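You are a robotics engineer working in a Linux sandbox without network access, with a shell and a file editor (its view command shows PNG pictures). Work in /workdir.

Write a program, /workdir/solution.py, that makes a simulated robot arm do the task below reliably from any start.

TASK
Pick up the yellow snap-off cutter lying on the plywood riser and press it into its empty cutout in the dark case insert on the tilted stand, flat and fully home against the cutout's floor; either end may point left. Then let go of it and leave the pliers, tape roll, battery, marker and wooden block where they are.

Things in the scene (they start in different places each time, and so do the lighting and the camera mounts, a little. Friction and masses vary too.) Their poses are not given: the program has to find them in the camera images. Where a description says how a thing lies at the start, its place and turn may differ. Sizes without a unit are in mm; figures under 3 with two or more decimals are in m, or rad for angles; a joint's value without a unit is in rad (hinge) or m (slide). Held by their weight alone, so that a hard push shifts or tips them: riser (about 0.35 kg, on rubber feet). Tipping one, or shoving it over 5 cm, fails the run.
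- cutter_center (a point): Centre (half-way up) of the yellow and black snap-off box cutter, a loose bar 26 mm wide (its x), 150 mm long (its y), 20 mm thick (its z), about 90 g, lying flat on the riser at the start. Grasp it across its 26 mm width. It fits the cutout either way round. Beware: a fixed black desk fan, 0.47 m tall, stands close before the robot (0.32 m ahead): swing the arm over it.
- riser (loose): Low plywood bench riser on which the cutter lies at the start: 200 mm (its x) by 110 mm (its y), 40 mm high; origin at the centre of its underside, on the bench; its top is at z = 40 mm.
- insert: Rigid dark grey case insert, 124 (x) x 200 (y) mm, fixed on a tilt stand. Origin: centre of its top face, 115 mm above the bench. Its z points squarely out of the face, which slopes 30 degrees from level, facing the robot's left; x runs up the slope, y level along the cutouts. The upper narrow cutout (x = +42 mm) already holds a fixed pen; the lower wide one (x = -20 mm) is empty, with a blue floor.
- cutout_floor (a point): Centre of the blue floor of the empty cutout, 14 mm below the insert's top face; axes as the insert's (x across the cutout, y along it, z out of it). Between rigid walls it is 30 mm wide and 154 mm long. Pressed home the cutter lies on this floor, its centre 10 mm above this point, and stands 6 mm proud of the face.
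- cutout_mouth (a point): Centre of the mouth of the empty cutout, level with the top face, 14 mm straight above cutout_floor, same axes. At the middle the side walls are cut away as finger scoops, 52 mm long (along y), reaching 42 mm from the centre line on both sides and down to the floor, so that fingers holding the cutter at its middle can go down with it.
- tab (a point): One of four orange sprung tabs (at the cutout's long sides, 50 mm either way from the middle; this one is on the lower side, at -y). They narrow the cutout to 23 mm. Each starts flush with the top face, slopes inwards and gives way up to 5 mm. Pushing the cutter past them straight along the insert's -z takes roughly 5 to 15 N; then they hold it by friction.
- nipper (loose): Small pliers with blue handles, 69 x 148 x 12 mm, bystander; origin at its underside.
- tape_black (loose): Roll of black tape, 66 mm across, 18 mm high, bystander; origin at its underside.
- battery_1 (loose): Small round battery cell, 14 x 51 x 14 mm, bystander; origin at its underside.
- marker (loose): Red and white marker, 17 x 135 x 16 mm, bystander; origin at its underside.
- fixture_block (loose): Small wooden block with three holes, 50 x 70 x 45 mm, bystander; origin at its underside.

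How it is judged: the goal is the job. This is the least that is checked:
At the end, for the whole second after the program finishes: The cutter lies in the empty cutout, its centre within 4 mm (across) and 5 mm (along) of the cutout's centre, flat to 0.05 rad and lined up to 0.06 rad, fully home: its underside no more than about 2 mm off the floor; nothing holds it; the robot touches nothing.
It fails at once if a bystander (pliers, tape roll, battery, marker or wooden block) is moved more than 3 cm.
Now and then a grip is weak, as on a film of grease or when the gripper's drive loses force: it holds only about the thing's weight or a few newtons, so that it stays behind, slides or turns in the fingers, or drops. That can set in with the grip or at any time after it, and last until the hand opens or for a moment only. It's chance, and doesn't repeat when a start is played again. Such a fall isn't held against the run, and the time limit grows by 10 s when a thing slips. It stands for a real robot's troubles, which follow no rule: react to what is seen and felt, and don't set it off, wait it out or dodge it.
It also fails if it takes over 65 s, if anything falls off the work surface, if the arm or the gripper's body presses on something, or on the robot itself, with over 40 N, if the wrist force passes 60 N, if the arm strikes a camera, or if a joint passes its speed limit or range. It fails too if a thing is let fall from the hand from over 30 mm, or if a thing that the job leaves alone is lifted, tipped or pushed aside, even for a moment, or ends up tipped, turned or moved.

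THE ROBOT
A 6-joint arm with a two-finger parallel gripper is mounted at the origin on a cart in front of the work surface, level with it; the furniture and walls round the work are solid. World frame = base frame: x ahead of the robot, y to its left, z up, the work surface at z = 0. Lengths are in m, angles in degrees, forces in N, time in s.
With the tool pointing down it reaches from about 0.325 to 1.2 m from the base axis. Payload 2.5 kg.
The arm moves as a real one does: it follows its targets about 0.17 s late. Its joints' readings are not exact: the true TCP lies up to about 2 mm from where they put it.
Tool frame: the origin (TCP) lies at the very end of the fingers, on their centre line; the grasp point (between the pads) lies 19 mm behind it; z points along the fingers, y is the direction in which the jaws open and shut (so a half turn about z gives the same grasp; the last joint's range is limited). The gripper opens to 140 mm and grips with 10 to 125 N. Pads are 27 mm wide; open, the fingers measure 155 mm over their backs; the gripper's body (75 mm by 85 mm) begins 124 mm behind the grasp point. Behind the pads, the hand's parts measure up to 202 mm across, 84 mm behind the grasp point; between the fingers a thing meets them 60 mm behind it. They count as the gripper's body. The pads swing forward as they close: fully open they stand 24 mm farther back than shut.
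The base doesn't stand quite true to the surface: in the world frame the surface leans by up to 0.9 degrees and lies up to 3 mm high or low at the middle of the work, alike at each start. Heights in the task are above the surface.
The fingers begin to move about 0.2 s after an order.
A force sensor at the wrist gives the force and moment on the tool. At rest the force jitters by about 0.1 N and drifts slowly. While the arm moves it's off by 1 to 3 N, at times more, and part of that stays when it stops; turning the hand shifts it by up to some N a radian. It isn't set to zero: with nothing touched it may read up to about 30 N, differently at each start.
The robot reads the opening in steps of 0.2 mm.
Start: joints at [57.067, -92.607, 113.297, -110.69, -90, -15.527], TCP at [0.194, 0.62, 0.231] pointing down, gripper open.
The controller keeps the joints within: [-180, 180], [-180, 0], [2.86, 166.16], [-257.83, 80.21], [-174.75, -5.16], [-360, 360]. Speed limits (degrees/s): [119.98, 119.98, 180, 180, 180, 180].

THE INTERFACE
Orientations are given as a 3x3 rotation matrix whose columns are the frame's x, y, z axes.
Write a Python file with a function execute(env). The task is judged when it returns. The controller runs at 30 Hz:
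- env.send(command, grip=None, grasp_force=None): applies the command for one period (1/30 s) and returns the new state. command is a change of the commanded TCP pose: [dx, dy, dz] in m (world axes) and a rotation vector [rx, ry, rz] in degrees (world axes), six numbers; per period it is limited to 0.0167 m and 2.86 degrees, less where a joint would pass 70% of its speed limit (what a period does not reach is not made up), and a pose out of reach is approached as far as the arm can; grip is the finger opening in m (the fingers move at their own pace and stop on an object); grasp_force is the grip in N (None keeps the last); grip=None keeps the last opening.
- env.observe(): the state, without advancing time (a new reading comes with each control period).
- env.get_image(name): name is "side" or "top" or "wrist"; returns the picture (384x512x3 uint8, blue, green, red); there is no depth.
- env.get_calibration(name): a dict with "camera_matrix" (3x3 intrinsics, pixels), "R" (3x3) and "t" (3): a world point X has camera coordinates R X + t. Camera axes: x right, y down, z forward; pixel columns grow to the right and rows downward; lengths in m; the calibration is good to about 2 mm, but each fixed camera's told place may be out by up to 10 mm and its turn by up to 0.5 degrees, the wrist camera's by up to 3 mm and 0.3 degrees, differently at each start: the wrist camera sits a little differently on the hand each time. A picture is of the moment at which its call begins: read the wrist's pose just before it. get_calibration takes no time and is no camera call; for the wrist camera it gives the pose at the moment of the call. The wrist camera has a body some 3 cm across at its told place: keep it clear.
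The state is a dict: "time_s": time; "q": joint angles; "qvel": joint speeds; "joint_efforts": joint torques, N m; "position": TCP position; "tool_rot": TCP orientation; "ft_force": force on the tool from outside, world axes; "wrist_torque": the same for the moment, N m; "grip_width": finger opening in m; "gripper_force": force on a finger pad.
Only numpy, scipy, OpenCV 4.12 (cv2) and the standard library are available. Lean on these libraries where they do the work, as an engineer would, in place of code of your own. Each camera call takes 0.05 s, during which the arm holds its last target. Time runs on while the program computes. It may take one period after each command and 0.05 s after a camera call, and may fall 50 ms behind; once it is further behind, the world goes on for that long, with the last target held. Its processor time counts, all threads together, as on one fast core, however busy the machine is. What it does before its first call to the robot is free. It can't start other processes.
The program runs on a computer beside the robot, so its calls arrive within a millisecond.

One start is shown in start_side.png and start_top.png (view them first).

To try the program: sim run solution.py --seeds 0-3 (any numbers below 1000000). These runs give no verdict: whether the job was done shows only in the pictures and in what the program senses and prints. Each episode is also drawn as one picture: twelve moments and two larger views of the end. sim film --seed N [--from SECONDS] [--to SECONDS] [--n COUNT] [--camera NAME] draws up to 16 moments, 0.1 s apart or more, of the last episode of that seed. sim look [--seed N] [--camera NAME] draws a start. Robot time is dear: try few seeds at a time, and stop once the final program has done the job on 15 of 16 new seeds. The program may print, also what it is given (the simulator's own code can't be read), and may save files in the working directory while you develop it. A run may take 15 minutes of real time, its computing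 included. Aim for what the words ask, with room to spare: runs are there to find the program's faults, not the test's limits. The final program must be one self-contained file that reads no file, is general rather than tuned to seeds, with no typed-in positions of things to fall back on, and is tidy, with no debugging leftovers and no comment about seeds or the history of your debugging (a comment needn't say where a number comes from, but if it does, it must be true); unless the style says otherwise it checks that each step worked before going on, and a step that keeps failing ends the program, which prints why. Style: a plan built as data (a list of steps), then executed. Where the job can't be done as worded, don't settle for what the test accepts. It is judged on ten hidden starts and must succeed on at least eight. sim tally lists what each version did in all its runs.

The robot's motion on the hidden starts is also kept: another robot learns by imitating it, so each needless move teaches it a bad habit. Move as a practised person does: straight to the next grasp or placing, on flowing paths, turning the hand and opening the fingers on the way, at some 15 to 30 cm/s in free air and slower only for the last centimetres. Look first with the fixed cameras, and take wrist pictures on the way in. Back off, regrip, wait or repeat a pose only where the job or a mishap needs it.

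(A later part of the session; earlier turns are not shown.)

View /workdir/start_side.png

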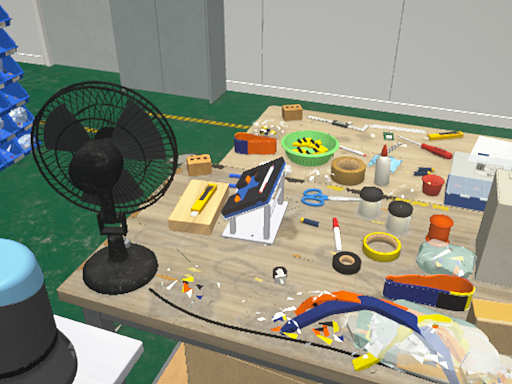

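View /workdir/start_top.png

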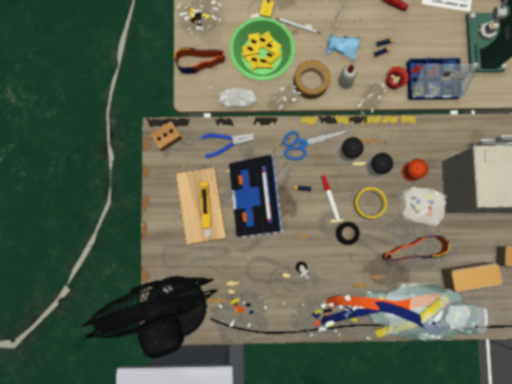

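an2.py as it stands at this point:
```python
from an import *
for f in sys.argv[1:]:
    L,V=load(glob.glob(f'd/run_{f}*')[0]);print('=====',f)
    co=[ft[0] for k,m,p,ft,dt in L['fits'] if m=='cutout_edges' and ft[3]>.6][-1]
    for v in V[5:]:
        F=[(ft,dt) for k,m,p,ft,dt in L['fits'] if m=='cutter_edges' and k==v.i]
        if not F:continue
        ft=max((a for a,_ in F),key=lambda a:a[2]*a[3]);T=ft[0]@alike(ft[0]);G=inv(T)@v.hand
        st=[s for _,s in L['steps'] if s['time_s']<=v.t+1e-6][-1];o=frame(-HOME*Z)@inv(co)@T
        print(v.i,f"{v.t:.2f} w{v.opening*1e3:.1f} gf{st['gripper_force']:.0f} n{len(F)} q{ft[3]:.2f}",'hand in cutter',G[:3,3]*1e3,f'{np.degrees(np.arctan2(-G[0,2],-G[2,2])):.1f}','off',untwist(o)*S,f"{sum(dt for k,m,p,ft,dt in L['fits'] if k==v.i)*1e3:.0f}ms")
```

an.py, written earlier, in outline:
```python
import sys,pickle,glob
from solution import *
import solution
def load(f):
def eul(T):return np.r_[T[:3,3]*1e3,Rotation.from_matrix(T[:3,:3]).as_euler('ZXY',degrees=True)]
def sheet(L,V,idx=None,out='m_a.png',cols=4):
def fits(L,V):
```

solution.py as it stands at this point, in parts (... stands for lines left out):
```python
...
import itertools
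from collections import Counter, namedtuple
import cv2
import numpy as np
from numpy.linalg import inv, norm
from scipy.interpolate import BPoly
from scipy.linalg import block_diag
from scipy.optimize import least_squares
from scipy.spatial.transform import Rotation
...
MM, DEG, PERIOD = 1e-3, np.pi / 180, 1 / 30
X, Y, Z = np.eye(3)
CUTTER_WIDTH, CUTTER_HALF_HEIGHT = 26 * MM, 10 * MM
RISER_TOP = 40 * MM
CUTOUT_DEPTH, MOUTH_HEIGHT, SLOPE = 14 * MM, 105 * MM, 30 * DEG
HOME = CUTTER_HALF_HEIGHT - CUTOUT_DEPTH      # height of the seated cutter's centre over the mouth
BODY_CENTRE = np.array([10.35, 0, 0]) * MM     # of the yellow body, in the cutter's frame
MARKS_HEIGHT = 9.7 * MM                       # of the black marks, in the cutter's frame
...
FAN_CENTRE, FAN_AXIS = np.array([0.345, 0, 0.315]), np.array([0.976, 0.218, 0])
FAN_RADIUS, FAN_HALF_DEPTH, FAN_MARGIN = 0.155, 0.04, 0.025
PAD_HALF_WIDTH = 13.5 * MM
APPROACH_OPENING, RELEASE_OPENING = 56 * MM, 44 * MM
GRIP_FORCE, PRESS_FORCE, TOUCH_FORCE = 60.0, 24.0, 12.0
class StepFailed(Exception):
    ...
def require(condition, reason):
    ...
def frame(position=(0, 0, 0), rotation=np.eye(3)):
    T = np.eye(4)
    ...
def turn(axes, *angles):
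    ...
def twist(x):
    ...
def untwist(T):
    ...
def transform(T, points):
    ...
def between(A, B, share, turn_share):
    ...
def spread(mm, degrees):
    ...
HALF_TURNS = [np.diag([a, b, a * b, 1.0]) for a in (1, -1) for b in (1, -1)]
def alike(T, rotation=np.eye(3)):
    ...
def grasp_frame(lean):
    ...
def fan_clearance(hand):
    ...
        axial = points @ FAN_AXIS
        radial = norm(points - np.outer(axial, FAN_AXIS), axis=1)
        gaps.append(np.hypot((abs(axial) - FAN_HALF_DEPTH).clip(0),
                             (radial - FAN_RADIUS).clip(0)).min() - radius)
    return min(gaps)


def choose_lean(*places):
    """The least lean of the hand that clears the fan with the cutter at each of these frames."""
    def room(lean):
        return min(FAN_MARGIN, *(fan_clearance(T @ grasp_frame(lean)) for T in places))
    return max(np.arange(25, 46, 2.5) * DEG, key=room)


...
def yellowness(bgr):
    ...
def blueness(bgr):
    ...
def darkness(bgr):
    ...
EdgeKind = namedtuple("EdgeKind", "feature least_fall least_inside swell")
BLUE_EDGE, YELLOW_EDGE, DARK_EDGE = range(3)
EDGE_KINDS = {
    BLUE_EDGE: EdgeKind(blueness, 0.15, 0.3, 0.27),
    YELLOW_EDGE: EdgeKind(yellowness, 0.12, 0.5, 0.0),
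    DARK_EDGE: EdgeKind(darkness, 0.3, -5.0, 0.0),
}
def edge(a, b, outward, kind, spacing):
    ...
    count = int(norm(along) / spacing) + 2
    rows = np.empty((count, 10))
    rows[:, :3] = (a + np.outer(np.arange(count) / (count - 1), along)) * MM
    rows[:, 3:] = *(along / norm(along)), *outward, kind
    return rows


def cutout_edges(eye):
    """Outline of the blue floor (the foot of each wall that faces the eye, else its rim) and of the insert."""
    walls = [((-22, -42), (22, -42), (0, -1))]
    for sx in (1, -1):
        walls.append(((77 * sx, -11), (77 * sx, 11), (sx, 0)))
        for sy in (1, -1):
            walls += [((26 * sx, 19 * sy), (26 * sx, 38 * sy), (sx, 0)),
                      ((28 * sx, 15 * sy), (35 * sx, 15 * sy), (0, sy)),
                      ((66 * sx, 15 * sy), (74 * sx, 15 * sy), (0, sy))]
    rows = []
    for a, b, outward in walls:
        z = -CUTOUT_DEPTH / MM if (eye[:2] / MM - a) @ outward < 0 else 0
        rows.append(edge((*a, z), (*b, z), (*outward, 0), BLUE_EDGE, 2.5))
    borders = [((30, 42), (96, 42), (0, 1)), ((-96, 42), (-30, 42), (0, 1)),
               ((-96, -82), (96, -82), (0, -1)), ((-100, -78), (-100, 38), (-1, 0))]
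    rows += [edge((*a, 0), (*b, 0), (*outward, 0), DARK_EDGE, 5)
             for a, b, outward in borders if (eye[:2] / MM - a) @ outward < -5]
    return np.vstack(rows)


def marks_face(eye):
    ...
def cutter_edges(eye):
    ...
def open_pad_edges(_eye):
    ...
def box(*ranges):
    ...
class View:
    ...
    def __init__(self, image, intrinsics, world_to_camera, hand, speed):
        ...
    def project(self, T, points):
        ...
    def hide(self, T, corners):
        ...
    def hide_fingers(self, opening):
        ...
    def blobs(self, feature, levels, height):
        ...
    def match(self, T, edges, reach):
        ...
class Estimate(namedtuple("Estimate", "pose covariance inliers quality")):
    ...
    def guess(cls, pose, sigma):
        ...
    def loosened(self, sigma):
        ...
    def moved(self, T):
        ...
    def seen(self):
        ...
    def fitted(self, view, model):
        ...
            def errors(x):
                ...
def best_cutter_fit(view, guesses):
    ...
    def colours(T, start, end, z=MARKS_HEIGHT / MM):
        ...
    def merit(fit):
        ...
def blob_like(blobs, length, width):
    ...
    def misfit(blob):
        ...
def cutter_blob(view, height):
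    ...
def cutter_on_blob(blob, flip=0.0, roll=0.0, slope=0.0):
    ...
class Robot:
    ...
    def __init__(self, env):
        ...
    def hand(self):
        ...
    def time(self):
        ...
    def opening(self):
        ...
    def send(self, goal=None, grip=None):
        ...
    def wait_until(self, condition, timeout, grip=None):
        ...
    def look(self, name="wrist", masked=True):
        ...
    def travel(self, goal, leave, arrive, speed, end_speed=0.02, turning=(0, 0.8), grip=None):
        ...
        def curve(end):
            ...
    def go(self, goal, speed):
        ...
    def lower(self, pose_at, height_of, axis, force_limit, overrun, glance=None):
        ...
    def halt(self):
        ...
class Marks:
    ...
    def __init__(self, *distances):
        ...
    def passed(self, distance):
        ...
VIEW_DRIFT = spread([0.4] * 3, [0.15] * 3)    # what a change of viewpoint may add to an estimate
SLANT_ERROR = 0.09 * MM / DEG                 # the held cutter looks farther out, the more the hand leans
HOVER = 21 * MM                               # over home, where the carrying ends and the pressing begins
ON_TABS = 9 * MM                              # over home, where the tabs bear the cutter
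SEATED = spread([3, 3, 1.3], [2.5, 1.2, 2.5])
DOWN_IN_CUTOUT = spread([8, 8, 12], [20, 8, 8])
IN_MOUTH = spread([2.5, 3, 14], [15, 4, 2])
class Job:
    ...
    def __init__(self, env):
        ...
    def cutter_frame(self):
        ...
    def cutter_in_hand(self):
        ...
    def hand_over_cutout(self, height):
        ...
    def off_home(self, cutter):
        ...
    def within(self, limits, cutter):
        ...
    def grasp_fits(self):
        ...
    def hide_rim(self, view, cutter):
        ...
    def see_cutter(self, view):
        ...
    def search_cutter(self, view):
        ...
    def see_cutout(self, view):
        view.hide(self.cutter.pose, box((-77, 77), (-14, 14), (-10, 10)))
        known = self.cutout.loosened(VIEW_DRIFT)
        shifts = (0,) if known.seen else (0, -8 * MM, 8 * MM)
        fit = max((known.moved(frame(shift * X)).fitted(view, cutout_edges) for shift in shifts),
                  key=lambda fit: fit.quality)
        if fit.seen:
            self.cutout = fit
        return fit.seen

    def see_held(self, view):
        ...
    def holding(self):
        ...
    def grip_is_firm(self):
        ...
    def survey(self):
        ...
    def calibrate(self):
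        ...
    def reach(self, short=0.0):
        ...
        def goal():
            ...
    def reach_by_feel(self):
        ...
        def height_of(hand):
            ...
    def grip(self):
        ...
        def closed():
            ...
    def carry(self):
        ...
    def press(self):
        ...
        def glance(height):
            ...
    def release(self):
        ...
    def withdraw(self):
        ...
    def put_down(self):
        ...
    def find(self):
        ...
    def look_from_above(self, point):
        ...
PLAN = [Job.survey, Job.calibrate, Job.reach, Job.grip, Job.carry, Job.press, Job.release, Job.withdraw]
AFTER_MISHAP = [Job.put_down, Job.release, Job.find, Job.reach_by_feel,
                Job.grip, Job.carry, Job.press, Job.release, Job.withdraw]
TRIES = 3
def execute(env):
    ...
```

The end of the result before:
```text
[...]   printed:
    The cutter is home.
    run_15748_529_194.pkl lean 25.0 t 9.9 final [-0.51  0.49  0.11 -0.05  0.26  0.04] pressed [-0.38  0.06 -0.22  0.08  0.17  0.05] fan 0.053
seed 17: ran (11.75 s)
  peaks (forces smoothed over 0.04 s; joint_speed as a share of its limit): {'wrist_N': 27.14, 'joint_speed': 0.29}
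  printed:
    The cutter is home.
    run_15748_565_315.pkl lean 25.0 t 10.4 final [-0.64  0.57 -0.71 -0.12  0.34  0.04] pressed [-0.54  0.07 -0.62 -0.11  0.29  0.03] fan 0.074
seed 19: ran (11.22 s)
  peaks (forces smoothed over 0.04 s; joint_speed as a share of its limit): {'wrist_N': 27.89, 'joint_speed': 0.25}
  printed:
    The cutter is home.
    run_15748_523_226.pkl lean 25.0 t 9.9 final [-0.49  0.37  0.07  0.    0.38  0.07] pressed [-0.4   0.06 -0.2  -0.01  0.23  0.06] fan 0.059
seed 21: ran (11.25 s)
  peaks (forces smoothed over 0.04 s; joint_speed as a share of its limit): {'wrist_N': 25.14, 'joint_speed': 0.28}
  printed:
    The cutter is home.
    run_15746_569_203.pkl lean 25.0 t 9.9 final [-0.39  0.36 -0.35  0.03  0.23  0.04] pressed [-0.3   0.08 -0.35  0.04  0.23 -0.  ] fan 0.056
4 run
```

```bash
cd /workdir; python3 an2.py 15748_529 15748_565 15748_523 15746 | cut -c1-150
cat > drop.py <<'E'
_c=Job.carry;_st={'n':0}
def carry(self):
    _st['n']+=1
    if _st['n']>1:return _c(self)
    env=self.robot.env;t0=self.robot.time;orig=env.send
    delay=DELAYS[int(abs(self.sighting[0])*1e5)%len(DELAYS)];print('drop at',delay)
    class W:
        def __getattr__(s,k):return getattr(env,k)
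        def send(s,c,grip=None,grasp_force=None):
            t=env.observe()['time_s']-t0
            if delay<t<delay+.2:grip=.029
            elif delay+.2<=t<delay+.27 and grip is None:grip=0.
            return orig(c,grip=grip,grasp_force=grasp_force)
    self.robot.env=W();_c(self)
for _l in (PLAN,AFTER_MISHAP):_l[:]=[carry if f is _c else f for f in _l]
E
(cat solution.py hook.py drop.py; echo "DELAYS=[.3,.6,.8,1.0,1.3]") > dev.py; sim run dev.py --seeds 30-35 
```

```text
===== 15748_529
5 3.68 w56.1 gf0 n1 q0.99 hand in cutter [ 3.34  0.32 14.9 ] 25.3 off [  2.59 222.33  65.77  28.58  -8.21  31.27] 8ms
6 4.70 w22.7 gf59 n1 q0.99 hand in cutter [-5.28  0.04 -1.51] 24.9 off [  2.49 214.78  78.49  28.45  -8.02  31.23] 12ms
7 5.62 w22.7 gf59 n1 q1.00 hand in cutter [-5.47  0.04 -1.82] 24.9 off [  0.79  71.89 105.14   6.6   -2.69   8.42] 52ms
8 5.87 w22.7 gf59 n1 q0.94 hand in cutter [-5.65  0.03 -1.99] 25.0 off [ 0.56 33.39 84.34  0.72 -1.35  2.2 ] 48ms
9 6.08 w22.7 gf59 n1 q0.98 hand in cutter [-5.73  0.03 -2.11] 24.9 off [-0.01  9.4  58.84 -1.09 -0.9   0.05] 24ms
10 6.77 w22.7 gf59 n1 q0.96 hand in cutter [-5.71  0.09 -2.1 ] 24.9 off [-1.11 -0.89 17.46 -0.57  0.17 -0.25] 20ms
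11 8.68 w22.7 gf61 n1 q0.96 hand in cutter [-5.47  0.02 -2.01] 24.7 off [-0.38  0.06 -0.22  0.08  0.17  0.05] 4ms
12 9.43 w44.0 gf0 n1 q1.00 hand in cutter [ 2.15 -0.4  13.79] 24.7 off [-0.51  0.49  0.11 -0.05  0.26  0.04] 4ms
===== 15748_565
5 4.25 w56.1 gf0 n1 q0.99 hand in cutter [ 1.39  0.43 14.18] 24.8 off [-51.4  216.54  64.5   29.28   4.9  -17.97] 12ms
6 5.27 w22.7 gf59 n1 q0.99 hand in cutter [-4.6   0.19 -0.2 ] 24.9 off [-52.11 209.73  76.14  29.29   5.1  -17.98] 7ms
7 6.05 w22.7 gf59 n1 q1.00 hand in cutter [-4.71  0.16 -0.41] 24.8 off [-21.4   72.51 105.68   7.13   1.55  -5.17] 56ms
8 6.27 w22.7 gf59 n1 q1.00 hand in cutter [-4.67  0.14 -0.31] 24.8 off [-10.16  36.21  86.45   1.27   0.33  -1.54] 24ms
9 6.48 w22.7 gf59 n1 q1.00 hand in cutter [-4.84  0.12 -0.54] 24.8 off [-2.61 11.8  60.67 -0.28 -0.27 -0.2 ] 20ms
10 7.17 w22.7 gf59 n1 q0.95 hand in cutter [-4.9   0.21 -0.6 ] 24.8 off [-0.22  0.28 20.06 -0.22 -0.09  0.12] 24ms
11 9.18 w22.7 gf61 n1 q0.97 hand in cutter [-4.49  0.12 -0.45] 24.5 off [-0.54  0.07 -0.62 -0.11  0.29  0.03] 8ms
12 9.93 w44.0 gf0 n1 q1.00 hand in cutter [ 3.03 -0.37 15.75] 24.5 off [-0.64  0.57 -0.71 -0.12  0.34  0.04] 8ms
===== 15748_523
5 3.85 w56.1 gf0 n1 q0.95 hand in cutter [ 4.51 -0.32 16.72] 25.7 off [ 20.88 203.78  55.01  28.98  -5.74  22.08] 11ms
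6 4.87 w22.9 gf59 n1 q0.99 hand in cutter [-4.96  0.14 -1.53] 24.9 off [ 20.7  196.04  67.72  28.95  -5.53  21.99] 16ms
7 5.62 w22.9 gf59 n1 q0.94 hand in cutter [-5.14  0.11 -1.77] 25.0 off [  9.96  74.98 104.83   8.69  -1.94   7.42] 52ms
8 5.87 w22.9 gf59 n1 q0.82 hand in cutter [-5.12  0.08 -1.83] 24.9 off [ 4.83 33.07 84.66  1.27 -0.6   2.02] 51ms
9 6.08 w22.9 gf59 n1 q0.91 hand in cutter [-5.59  0.1  -2.28] 25.0 off [ 1.8   8.95 58.87 -0.99 -0.43  0.25] 24ms
10 6.73 w22.9 gf59 n1 q0.91 hand in cutter [-5.72  0.11 -2.49] 25.1 off [-0.74 -0.72 17.79 -0.65  0.17 -0.21] 20ms
11 8.65 w22.9 gf61 n1 q0.96 hand in cutter [-5.44  0.03 -2.36] 24.9 off [-0.4   0.06 -0.2  -0.01  0.23  0.06] 7ms
12 9.40 w44.0 gf0 n1 q1.00 hand in cutter [ 2.17 -0.19 13.5 ] 24.8 off [-0.49  0.37  0.07  0.    0.38  0.07] 8ms
===== 15746
5 4.05 w56.1 gf0 n1 q1.00 hand in cutter [ 2.11  0.66 14.11] 24.9 off [-60.97 140.14  20.82  29.73   1.33  -4.87] 12ms
6 5.07 w22.7 gf59 n1 q0.98 hand in cutter [-4.83  0.03 -0.63] 24.9 off [-61.32 133.21  33.06  29.7    1.4   -4.82] 52ms
7 5.58 w22.7 gf59 n1 q1.00 hand in cutter [-4.91 -0.01 -0.73] 24.9 off [-39.66  67.01  85.52  14.     0.6   -2.41] 24ms
8 5.80 w22.7 gf59 n1 q1.00 hand in cutter [-4.9  -0.01 -0.72] 24.9 off [-20.83  34.14  82.03   5.01   0.04  -0.96] 20ms
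9 6.05 w22.7 gf59 n1 q0.99 hand in cutter [-4.96 -0.01 -0.79] 24.9 off [-4.06  8.26 57.07  0.3  -0.19 -0.14] 16ms
10 6.70 w22.7 gf59 n1 q0.99 hand in cutter [-5.08  0.06 -0.98] 24.9 off [ 0.07  0.24 20.44 -0.26 -0.02  0.09] 23ms
11 8.68 w22.7 gf61 n1 q0.99 hand in cutter [-4.85 -0.05 -0.94] 24.7 off [-0.3   0.08 -0.35  0.04  0.23 -0.  ] 8ms
12 9.43 w44.0 gf0 n1 q0.99 hand in cutter [ 2.72 -0.34 15.17] 24.7 off [-0.39  0.36 -0.35  0.03  0.23  0.04] 8ms
seed 30: ran (24.04 s, 2.08 s of it while the program computed)
  peaks (forces smoothed over 0.04 s; joint_speed as a share of its limit): {'wrist_N': 27.94, 'joint_speed': 0.25}
  printed:
    drop at 1.0
    5.9 s, carry: the cutter is not where it was in the hand
    12.0 s, reach_by_feel: something is in the fingers' way
    17.4 s, reach_by_feel: something is in the fingers' way
    22.7 s, reach_by_feel: something is in the fingers' way
    Giving up: reach_by_feel failed 3 times.
    run_15804_451_178.pkl lean 37.5 t 22.7 final [  1.08 138.36 -23.9   30.4   11.27 -43.53] pressed [  1.71 137.63 -23.52  29.81  11.37 -43.45] fan 0.062
seed 31: ran (15.57 s, 0.25 s of it while the program computed)
  peaks (forces smoothed over 0.04 s; joint_speed as a share of its limit): {'wrist_N': 28.13, 'joint_speed': 0.26}
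  printed:
    drop at 0.3
    5.3 s, carry: the grip has gone weak
    The cutter is home.
    run_15786_529_230.pkl lean 25.0 t 14.3 final [-0.55  0.52 -0.27 -0.14  0.2   0.03] pressed [-0.5   0.09 -0.25 -0.05  0.17 -0.01] fan 0.048
seed 32: ran (13.75 s)
  peaks (forces smoothed over 0.04 s; joint_speed as a share of its limit): {'wrist_N': 29.17, 'joint_speed': 0.29}
  printed:
    drop at 1.0
    5.1 s, carry: the grip has gone weak
    The cutter is home.
    run_15788_450_221.pkl lean 30.0 t 12.4 final [-0.09  0.45  0.31 -0.17  0.23  0.02] pressed [-0.02  0.06  0.06 -0.09  0.13  0.07] fan 0.039
seed 33: ran (13.32 s, 1.81 s of it while the program computed)
  peaks (forces smoothed over 0.04 s; joint_speed as a share of its limit): {'wrist_N': 8.54, 'joint_speed': 0.28}
  printed:
    drop at 1.3
    6.4 s, carry: the cutter has left the fingers
    8.8 s, find: no camera shows the cutter
    10.2 s, find: no camera shows the cutter
    11.7 s, find: the cutter lies on its side
    Giving up: find failed 3 times.
    run_15788_594_225.pkl lean 25.0 t 11.7 final [  2.55   2.1   14.1  -85.97  -1.01   0.38] pressed [-2.59  9.66 62.52 -0.03 -0.54 -0.18] fan 0.064
seed 34: ran (15.22 s, 0.25 s of it while the program computed)
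  peaks (forces smoothed over 0.04 s; joint_speed as a share of its limit): {'wrist_N': 27.0, 'joint_speed': 0.29}
  printed:
    drop at 0.3
    5.1 s, carry: the grip has gone weak
    The cutter is home.
    run_15811_595_200.pkl lean 25.0 t 13.9 final [-0.48  0.42 -0.28 -0.09  0.23  0.07] pressed [-0.47  0.08 -0.31 -0.04  0.17  0.03] fan 0.06
seed 35: ran (13.28 s, 1.55 s of it while the program computed)
  peaks (forces smoothed over 0.04 s; joint_speed as a share of its limit): {'wrist_N': 27.79, 'joint_speed': 0.29}
  printed:
    drop at 1.0
    6.0 s, carry: the cutter is not where it was in the hand
    9.5 s, reach_by_feel: something is in the fingers' way
    10.9 s, reach_by_feel: something is in the fingers' way
    12.0 s, reach_by_feel: something is in the fingers' way
    Giving up: reach_by_feel failed 3 times.
    run_15810_562_288.pkl lean 25.0 t 12.0 final [-25.68 133.62 -30.92  29.58  10.28 -34.42] pressed [-25.4  133.33 -30.76  29.73  10.21 -34.46] fan 0.059
seed 30 drawn, picture: /workdir/pics/film_76_30.png
seed 31 drawn, picture: /workdir/pics/film_76_31.png
seed 32 drawn, picture: /workdir/pics/film_76_32.png
seed 33 drawn, picture: /workdir/pics/film_76_33.png
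seed 34 drawn, picture: /workdir/pics/film_76_34.png
seed 35 drawn, picture: /workdir/pics/film_76_35.png
6 run
```

```bash
cd /workdir; python3 - <<'E'
from an import *
ims=[]
for f in ('15804','15788_594','15810'):
    L,V=load(glob.glob(f'd/run_{f}*')[0]);idx=[v.i for v in V if v.opening>.03 and v.i>6][:8];print(f,idx)
    for i in idx:
        F=[ft for k,m,p,ft,dt in L['fits'] if m=='cutter_edges' and k==i]
        if F:ft=max(F,key=lambda a:a[2]*a[3]);print(i,round(V[i].t,2),len(F),ft[2],round(ft[3],2),eul(ft[0]))
    L['fits']=[max([x for x in L['fits'] if x[0]==i],key=lambda a:a[3][2]*a[3][3]) for i in {x[0] for x in L['fits']}]
    sheet(L,V,idx[:4],'tmp.png');ims.append(cv2.imread('tmp.png'))
cv2.imwrite('m_a.png',np.vstack(ims))
E
```

View /workdir/m_a.png

View /workdir/pics/film_76_35.png

```text
15804 [9, 10, 11, 12, 13, 14, 15, 16]
9 6.44 18 82 0.87 [457.92 -71.62  12.88 133.5   -0.42 179.54]
10 6.78 18 83 0.88 [ 461.91  -71.32   18.38  134.92   -1.02 -178.06]
11 7.1 18 83 0.88 [ 460.3   -71.47   16.16  134.37   -1.51 -178.99]
12 7.43 18 83 0.88 [ 461.94  -71.32   18.42  134.93   -1.01 -178.03]
13 7.76 18 83 0.88 [ 460.3   -71.47   16.16  134.36   -1.49 -179.  ]
14 8.09 18 83 0.88 [ 461.96  -71.32   18.44  134.94   -1.07 -178.02]
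15 8.46 18 83 0.88 [ 460.33  -71.47   16.2   134.37   -1.52 -178.99]
16 8.96 1 84 0.9 [ 459.42  -71.13   15.01  134.08   -1.77 -179.47]
15788_594 [10, 11, 12, 13, 14, 15, 16, 17]
10 6.77 18 73 0.76 [ 626.92 -219.57  119.31   -8.24   56.84  178.12]
11 8.51 18 67 0.77 [ 619.88 -222.31  111.45   -7.13   63.81  177.93]
13 8.9 18 65 0.75 [ 618.54 -222.64  109.54   -7.34   64.89  178.03]
14 9.88 18 64 0.73 [ 619.61 -222.39  111.26   -9.64   64.37 -179.85]
16 10.31 18 63 0.73 [ 598.67 -219.38  109.9    -6.36   64.69   -2.87]
17 11.32 18 67 0.75 [ 599.06 -219.13  110.71   -9.34   64.41   -0.05]
15810 [9, 10, 11, 12, 13, 14, 15, 16]
9 6.52 18 135 0.96 [ 527.87 -192.31    8.56  -29.71    0.37    0.69]
10 6.85 1 136 0.97 [ 527.94 -192.32    8.65  -29.7     0.04    0.71]
11 7.13 1 135 0.96 [ 527.98 -192.2     8.74  -29.7     0.04    0.66]
12 7.68 1 120 1.0 [ 528.37 -192.09    8.46  -29.69    0.27    0.59]
13 8.2 1 135 0.95 [ 528.87 -192.14    8.98  -29.65    0.3     0.8 ]
14 8.58 1 126 0.87 [ 528.68 -192.2     8.94  -29.66    0.4     0.9 ]
15 9.6 18 124 0.85 [ 527.35 -191.57    7.43  -29.64    1.03    1.31]
16 9.93 18 123 0.84 [ 527.59 -191.54    7.59  -29.64    1.26    1.27]
```

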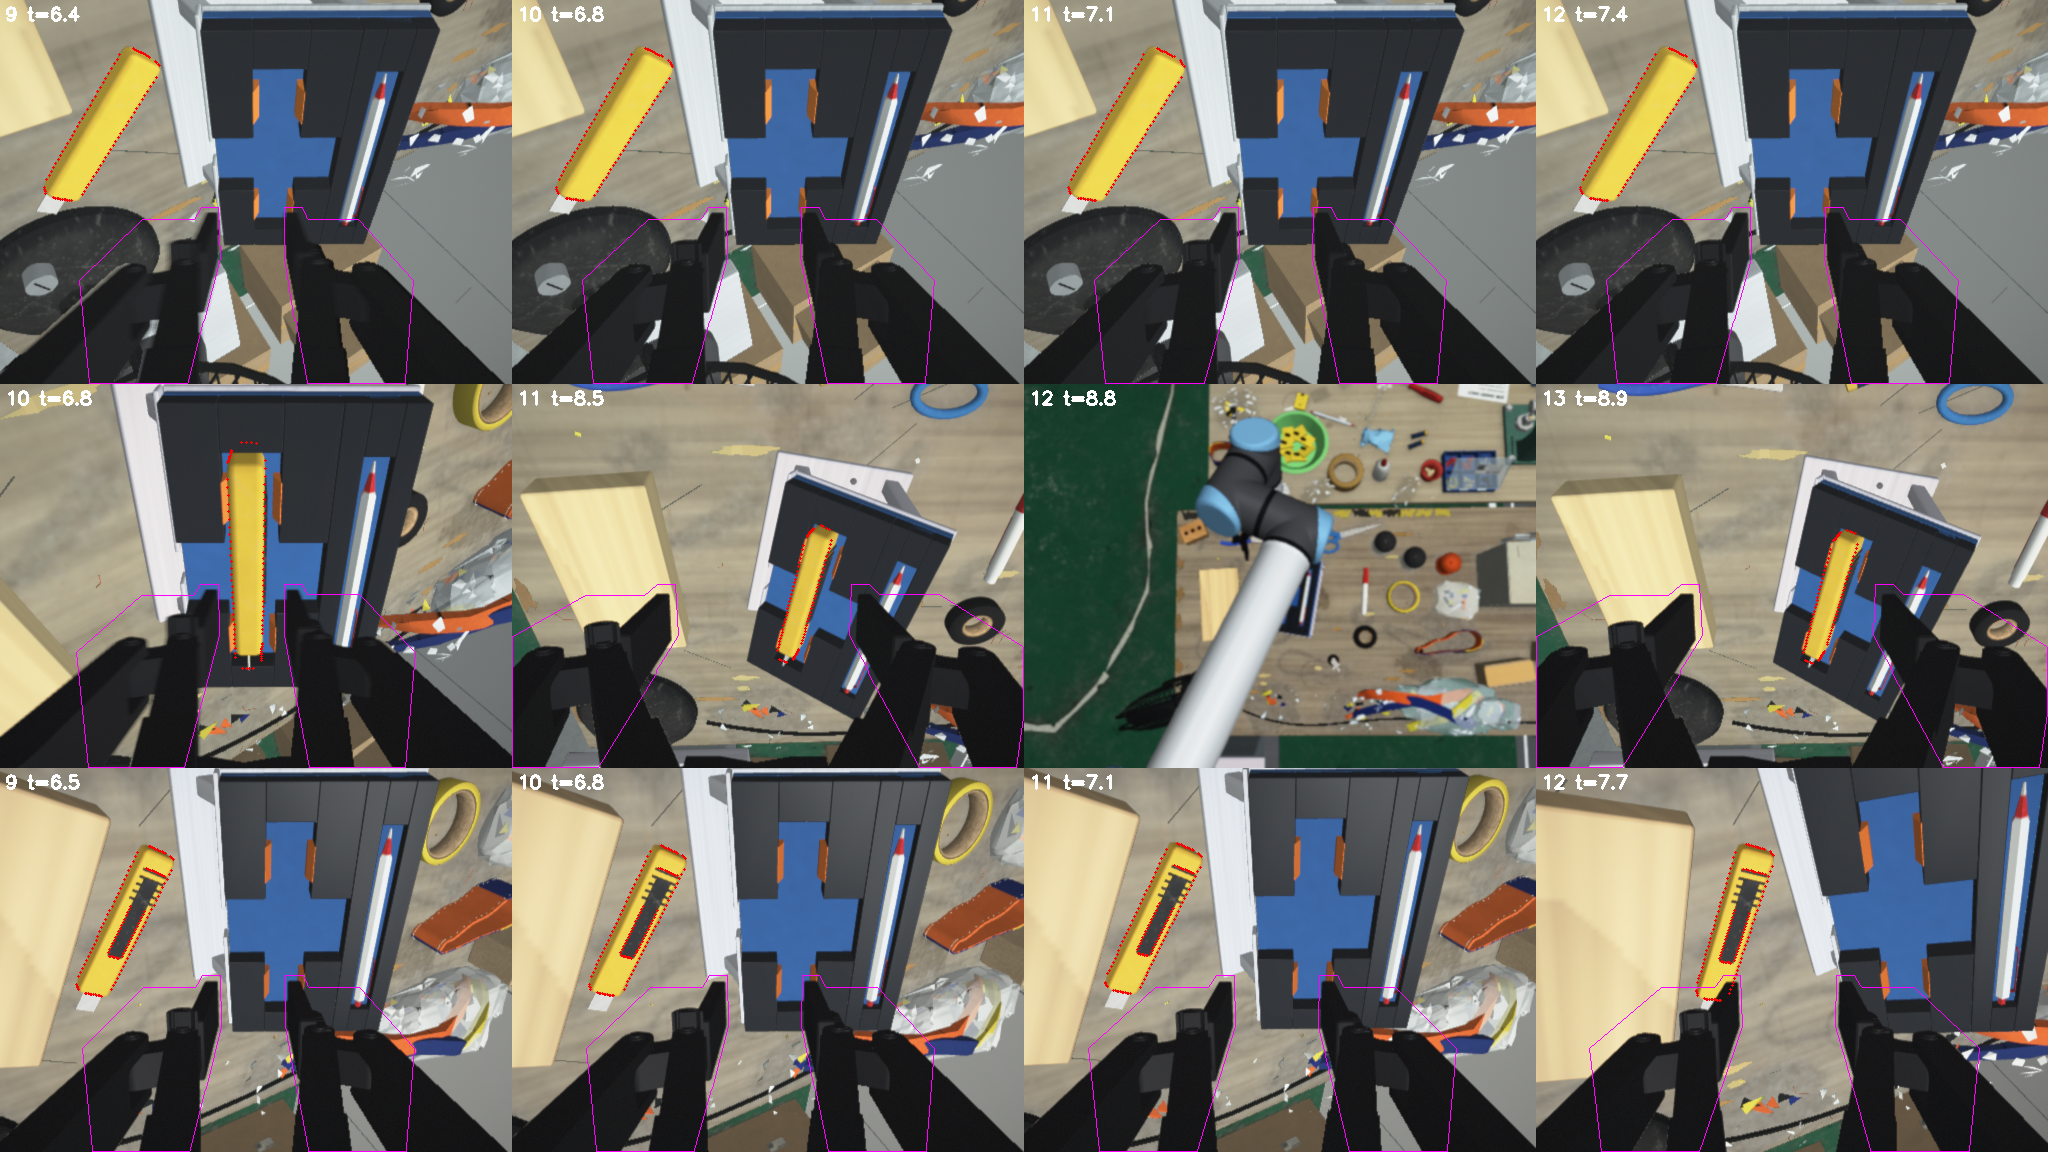

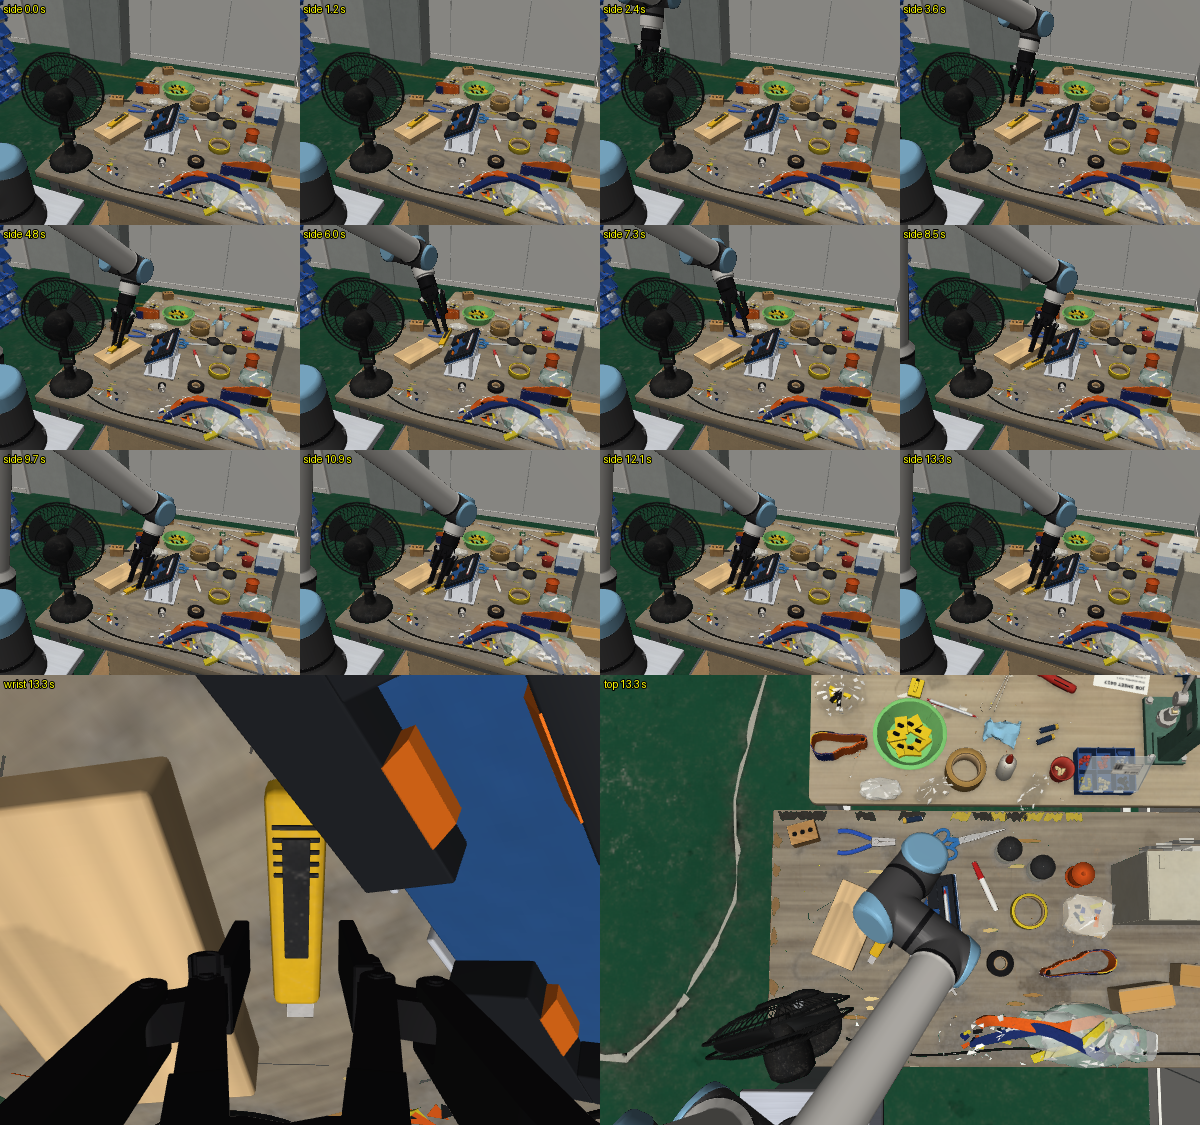

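```bash
cd /workdir; python3 - <<'E'
s=open('solution.py').read()
def rep(a,b,n=1):
    global s
    assert s.count(a)>=1,a
    s=s.replace(a,b)
rep('''def choose_lean(''','''def insert_clearance(hand, cutout):
    """Least distance from the part-open hand and its camera to the insert, coming down from above."""
    behind = np.arange(0, 230, 7)
    stations = (0, 55, 65, 103, 130, 143)
    half_x = np.interp(behind, stations, (14, 14, 20, 20, 30, 38))
    half_y = np.interp(behind, stations, (30, 32, 46, 72, 63, 43))
    outline = [np.c_[sx * half_x, sy * half_y, -behind] * MM for sx in (-1, 0, 1) for sy in (-1, 1)]
    points = transform(hand, np.vstack([*outline, box((50, 90), (-18, 22), (-205, -240))]))
    points = transform(inv(cutout), np.vstack([points + rise * Z for rise in np.arange(0, 0.1, 0.01)]))
    return (abs(points - np.array([0, -20, -12]) * MM) - np.array([102, 64, 12]) * MM).max(1).min()


def choose_lean(''')
open('solution.py','w').write(s)
E
python3 - <<'E'
from an import *
for f,tc in (('15804',12.0),('15810',9.5)):
    L,V=load(glob.glob(f'd/run_{f}*')[0]);co=[ft[0] for k,m,p,ft,dt in L['fits'] if m=='cutout_edges' and ft[3]>.6][-1]
    s=[s for T,s in L['steps'] if s['time_s']<tc][-1];H=frame(s['position'],s['tool_rot']);print(eul(H),insert_clearance(H,co),s['grip_width'],fan_clearance(H),s['ft_force']-L['steps'][0][1]['ft_force'])
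    cu=max([ft for k,m,p,ft,dt in L['fits'] if m=='cutter_edges' and k==12],key=lambda a:a[2]*a[3])[0];cu=cu@alike(cu);cu[2,3]=.01
    for roll in (0,-10):
      for off in (0,-20,-40,20,40):
        r=[]
        for lean in (0,10,20,30,40,50):
            H=cu@frame((off*MM,0,.004*(roll<0)),turn('X',roll*DEG))@grasp_frame(lean*DEG);r.append(f'{insert_clearance(H,co)*1e3:4.0f}/{fan_clearance(H)*1e3:<4.0f}')
        print(roll,off,*r)
E
```

```text
[456.06 -67.93  22.01 133.7   -1.62 142.58] -0.011135195230483837 0.056105 0.0623872235389942 [ 0.62  3.08 12.67]
0 0   11/-48     4/-48    -3/-48   -11/10    -11/68    -11/46  
0 -20   21/-48    14/-48     5/-48    -3/-9    -12/48    -12/52  
0 -40   28/-48    20/-48    13/-48     3/-28    -8/29    -12/58  
0 20    4/-48    -2/-48   -10/-31   -12/29    -12/67    -12/40  
0 40   -5/-48   -11/-48   -12/-13   -11/48    -12/61    -12/34  
-10 0   22/-48    16/-48     8/-27     2/29     -8/66    -11/45  
-10 -20   31/-48    24/-48    18/-44     8/11     -1/55    -11/52  
-10 -40   39/-48    33/-48    24/-48    18/-7      8/43     -5/59  
-10 20   13/-48     6/-48     1/-10    -7/47    -12/68    -12/39  
-10 40    5/-48    -1/-48    -8/8     -11/59    -12/61    -12/33  
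[ 525.32 -190.09   22.18  150.34   -0.42  154.2 ] -0.00417848777072774 0.055876 0.06527927855054597 [ 8.54  6.43 11.72]
0 0    6/-45     1/21     -7/73    -12/51    -12/25    -12/-4  
0 -20   13/-48     7/2      -1/67     -9/58    -12/32    -12/3   
0 -40   19/-48    13/-17     8/47     -1/64    -12/39    -12/10  
0 20   -3/-26    -9/40    -11/67    -12/45    -12/18    -12/-12 
0 40   -9/-7    -11/60    -11/61    -11/38    -12/11    -12/-20 
-10 0   16/-46    11/20      5/72     -4/55    -12/27    -12/-4  
-10 -20   25/-48    19/1      11/61      5/62     -4/34    -12/4   
-10 -40   31/-48    25/-18    19/47     11/69      2/41     -9/11  
-10 20    8/-27     2/40     -3/72    -10/48    -12/19    -12/-13 
-10 40    2/-7     -4/55    -11/66    -11/41    -12/12    -12/-21
```

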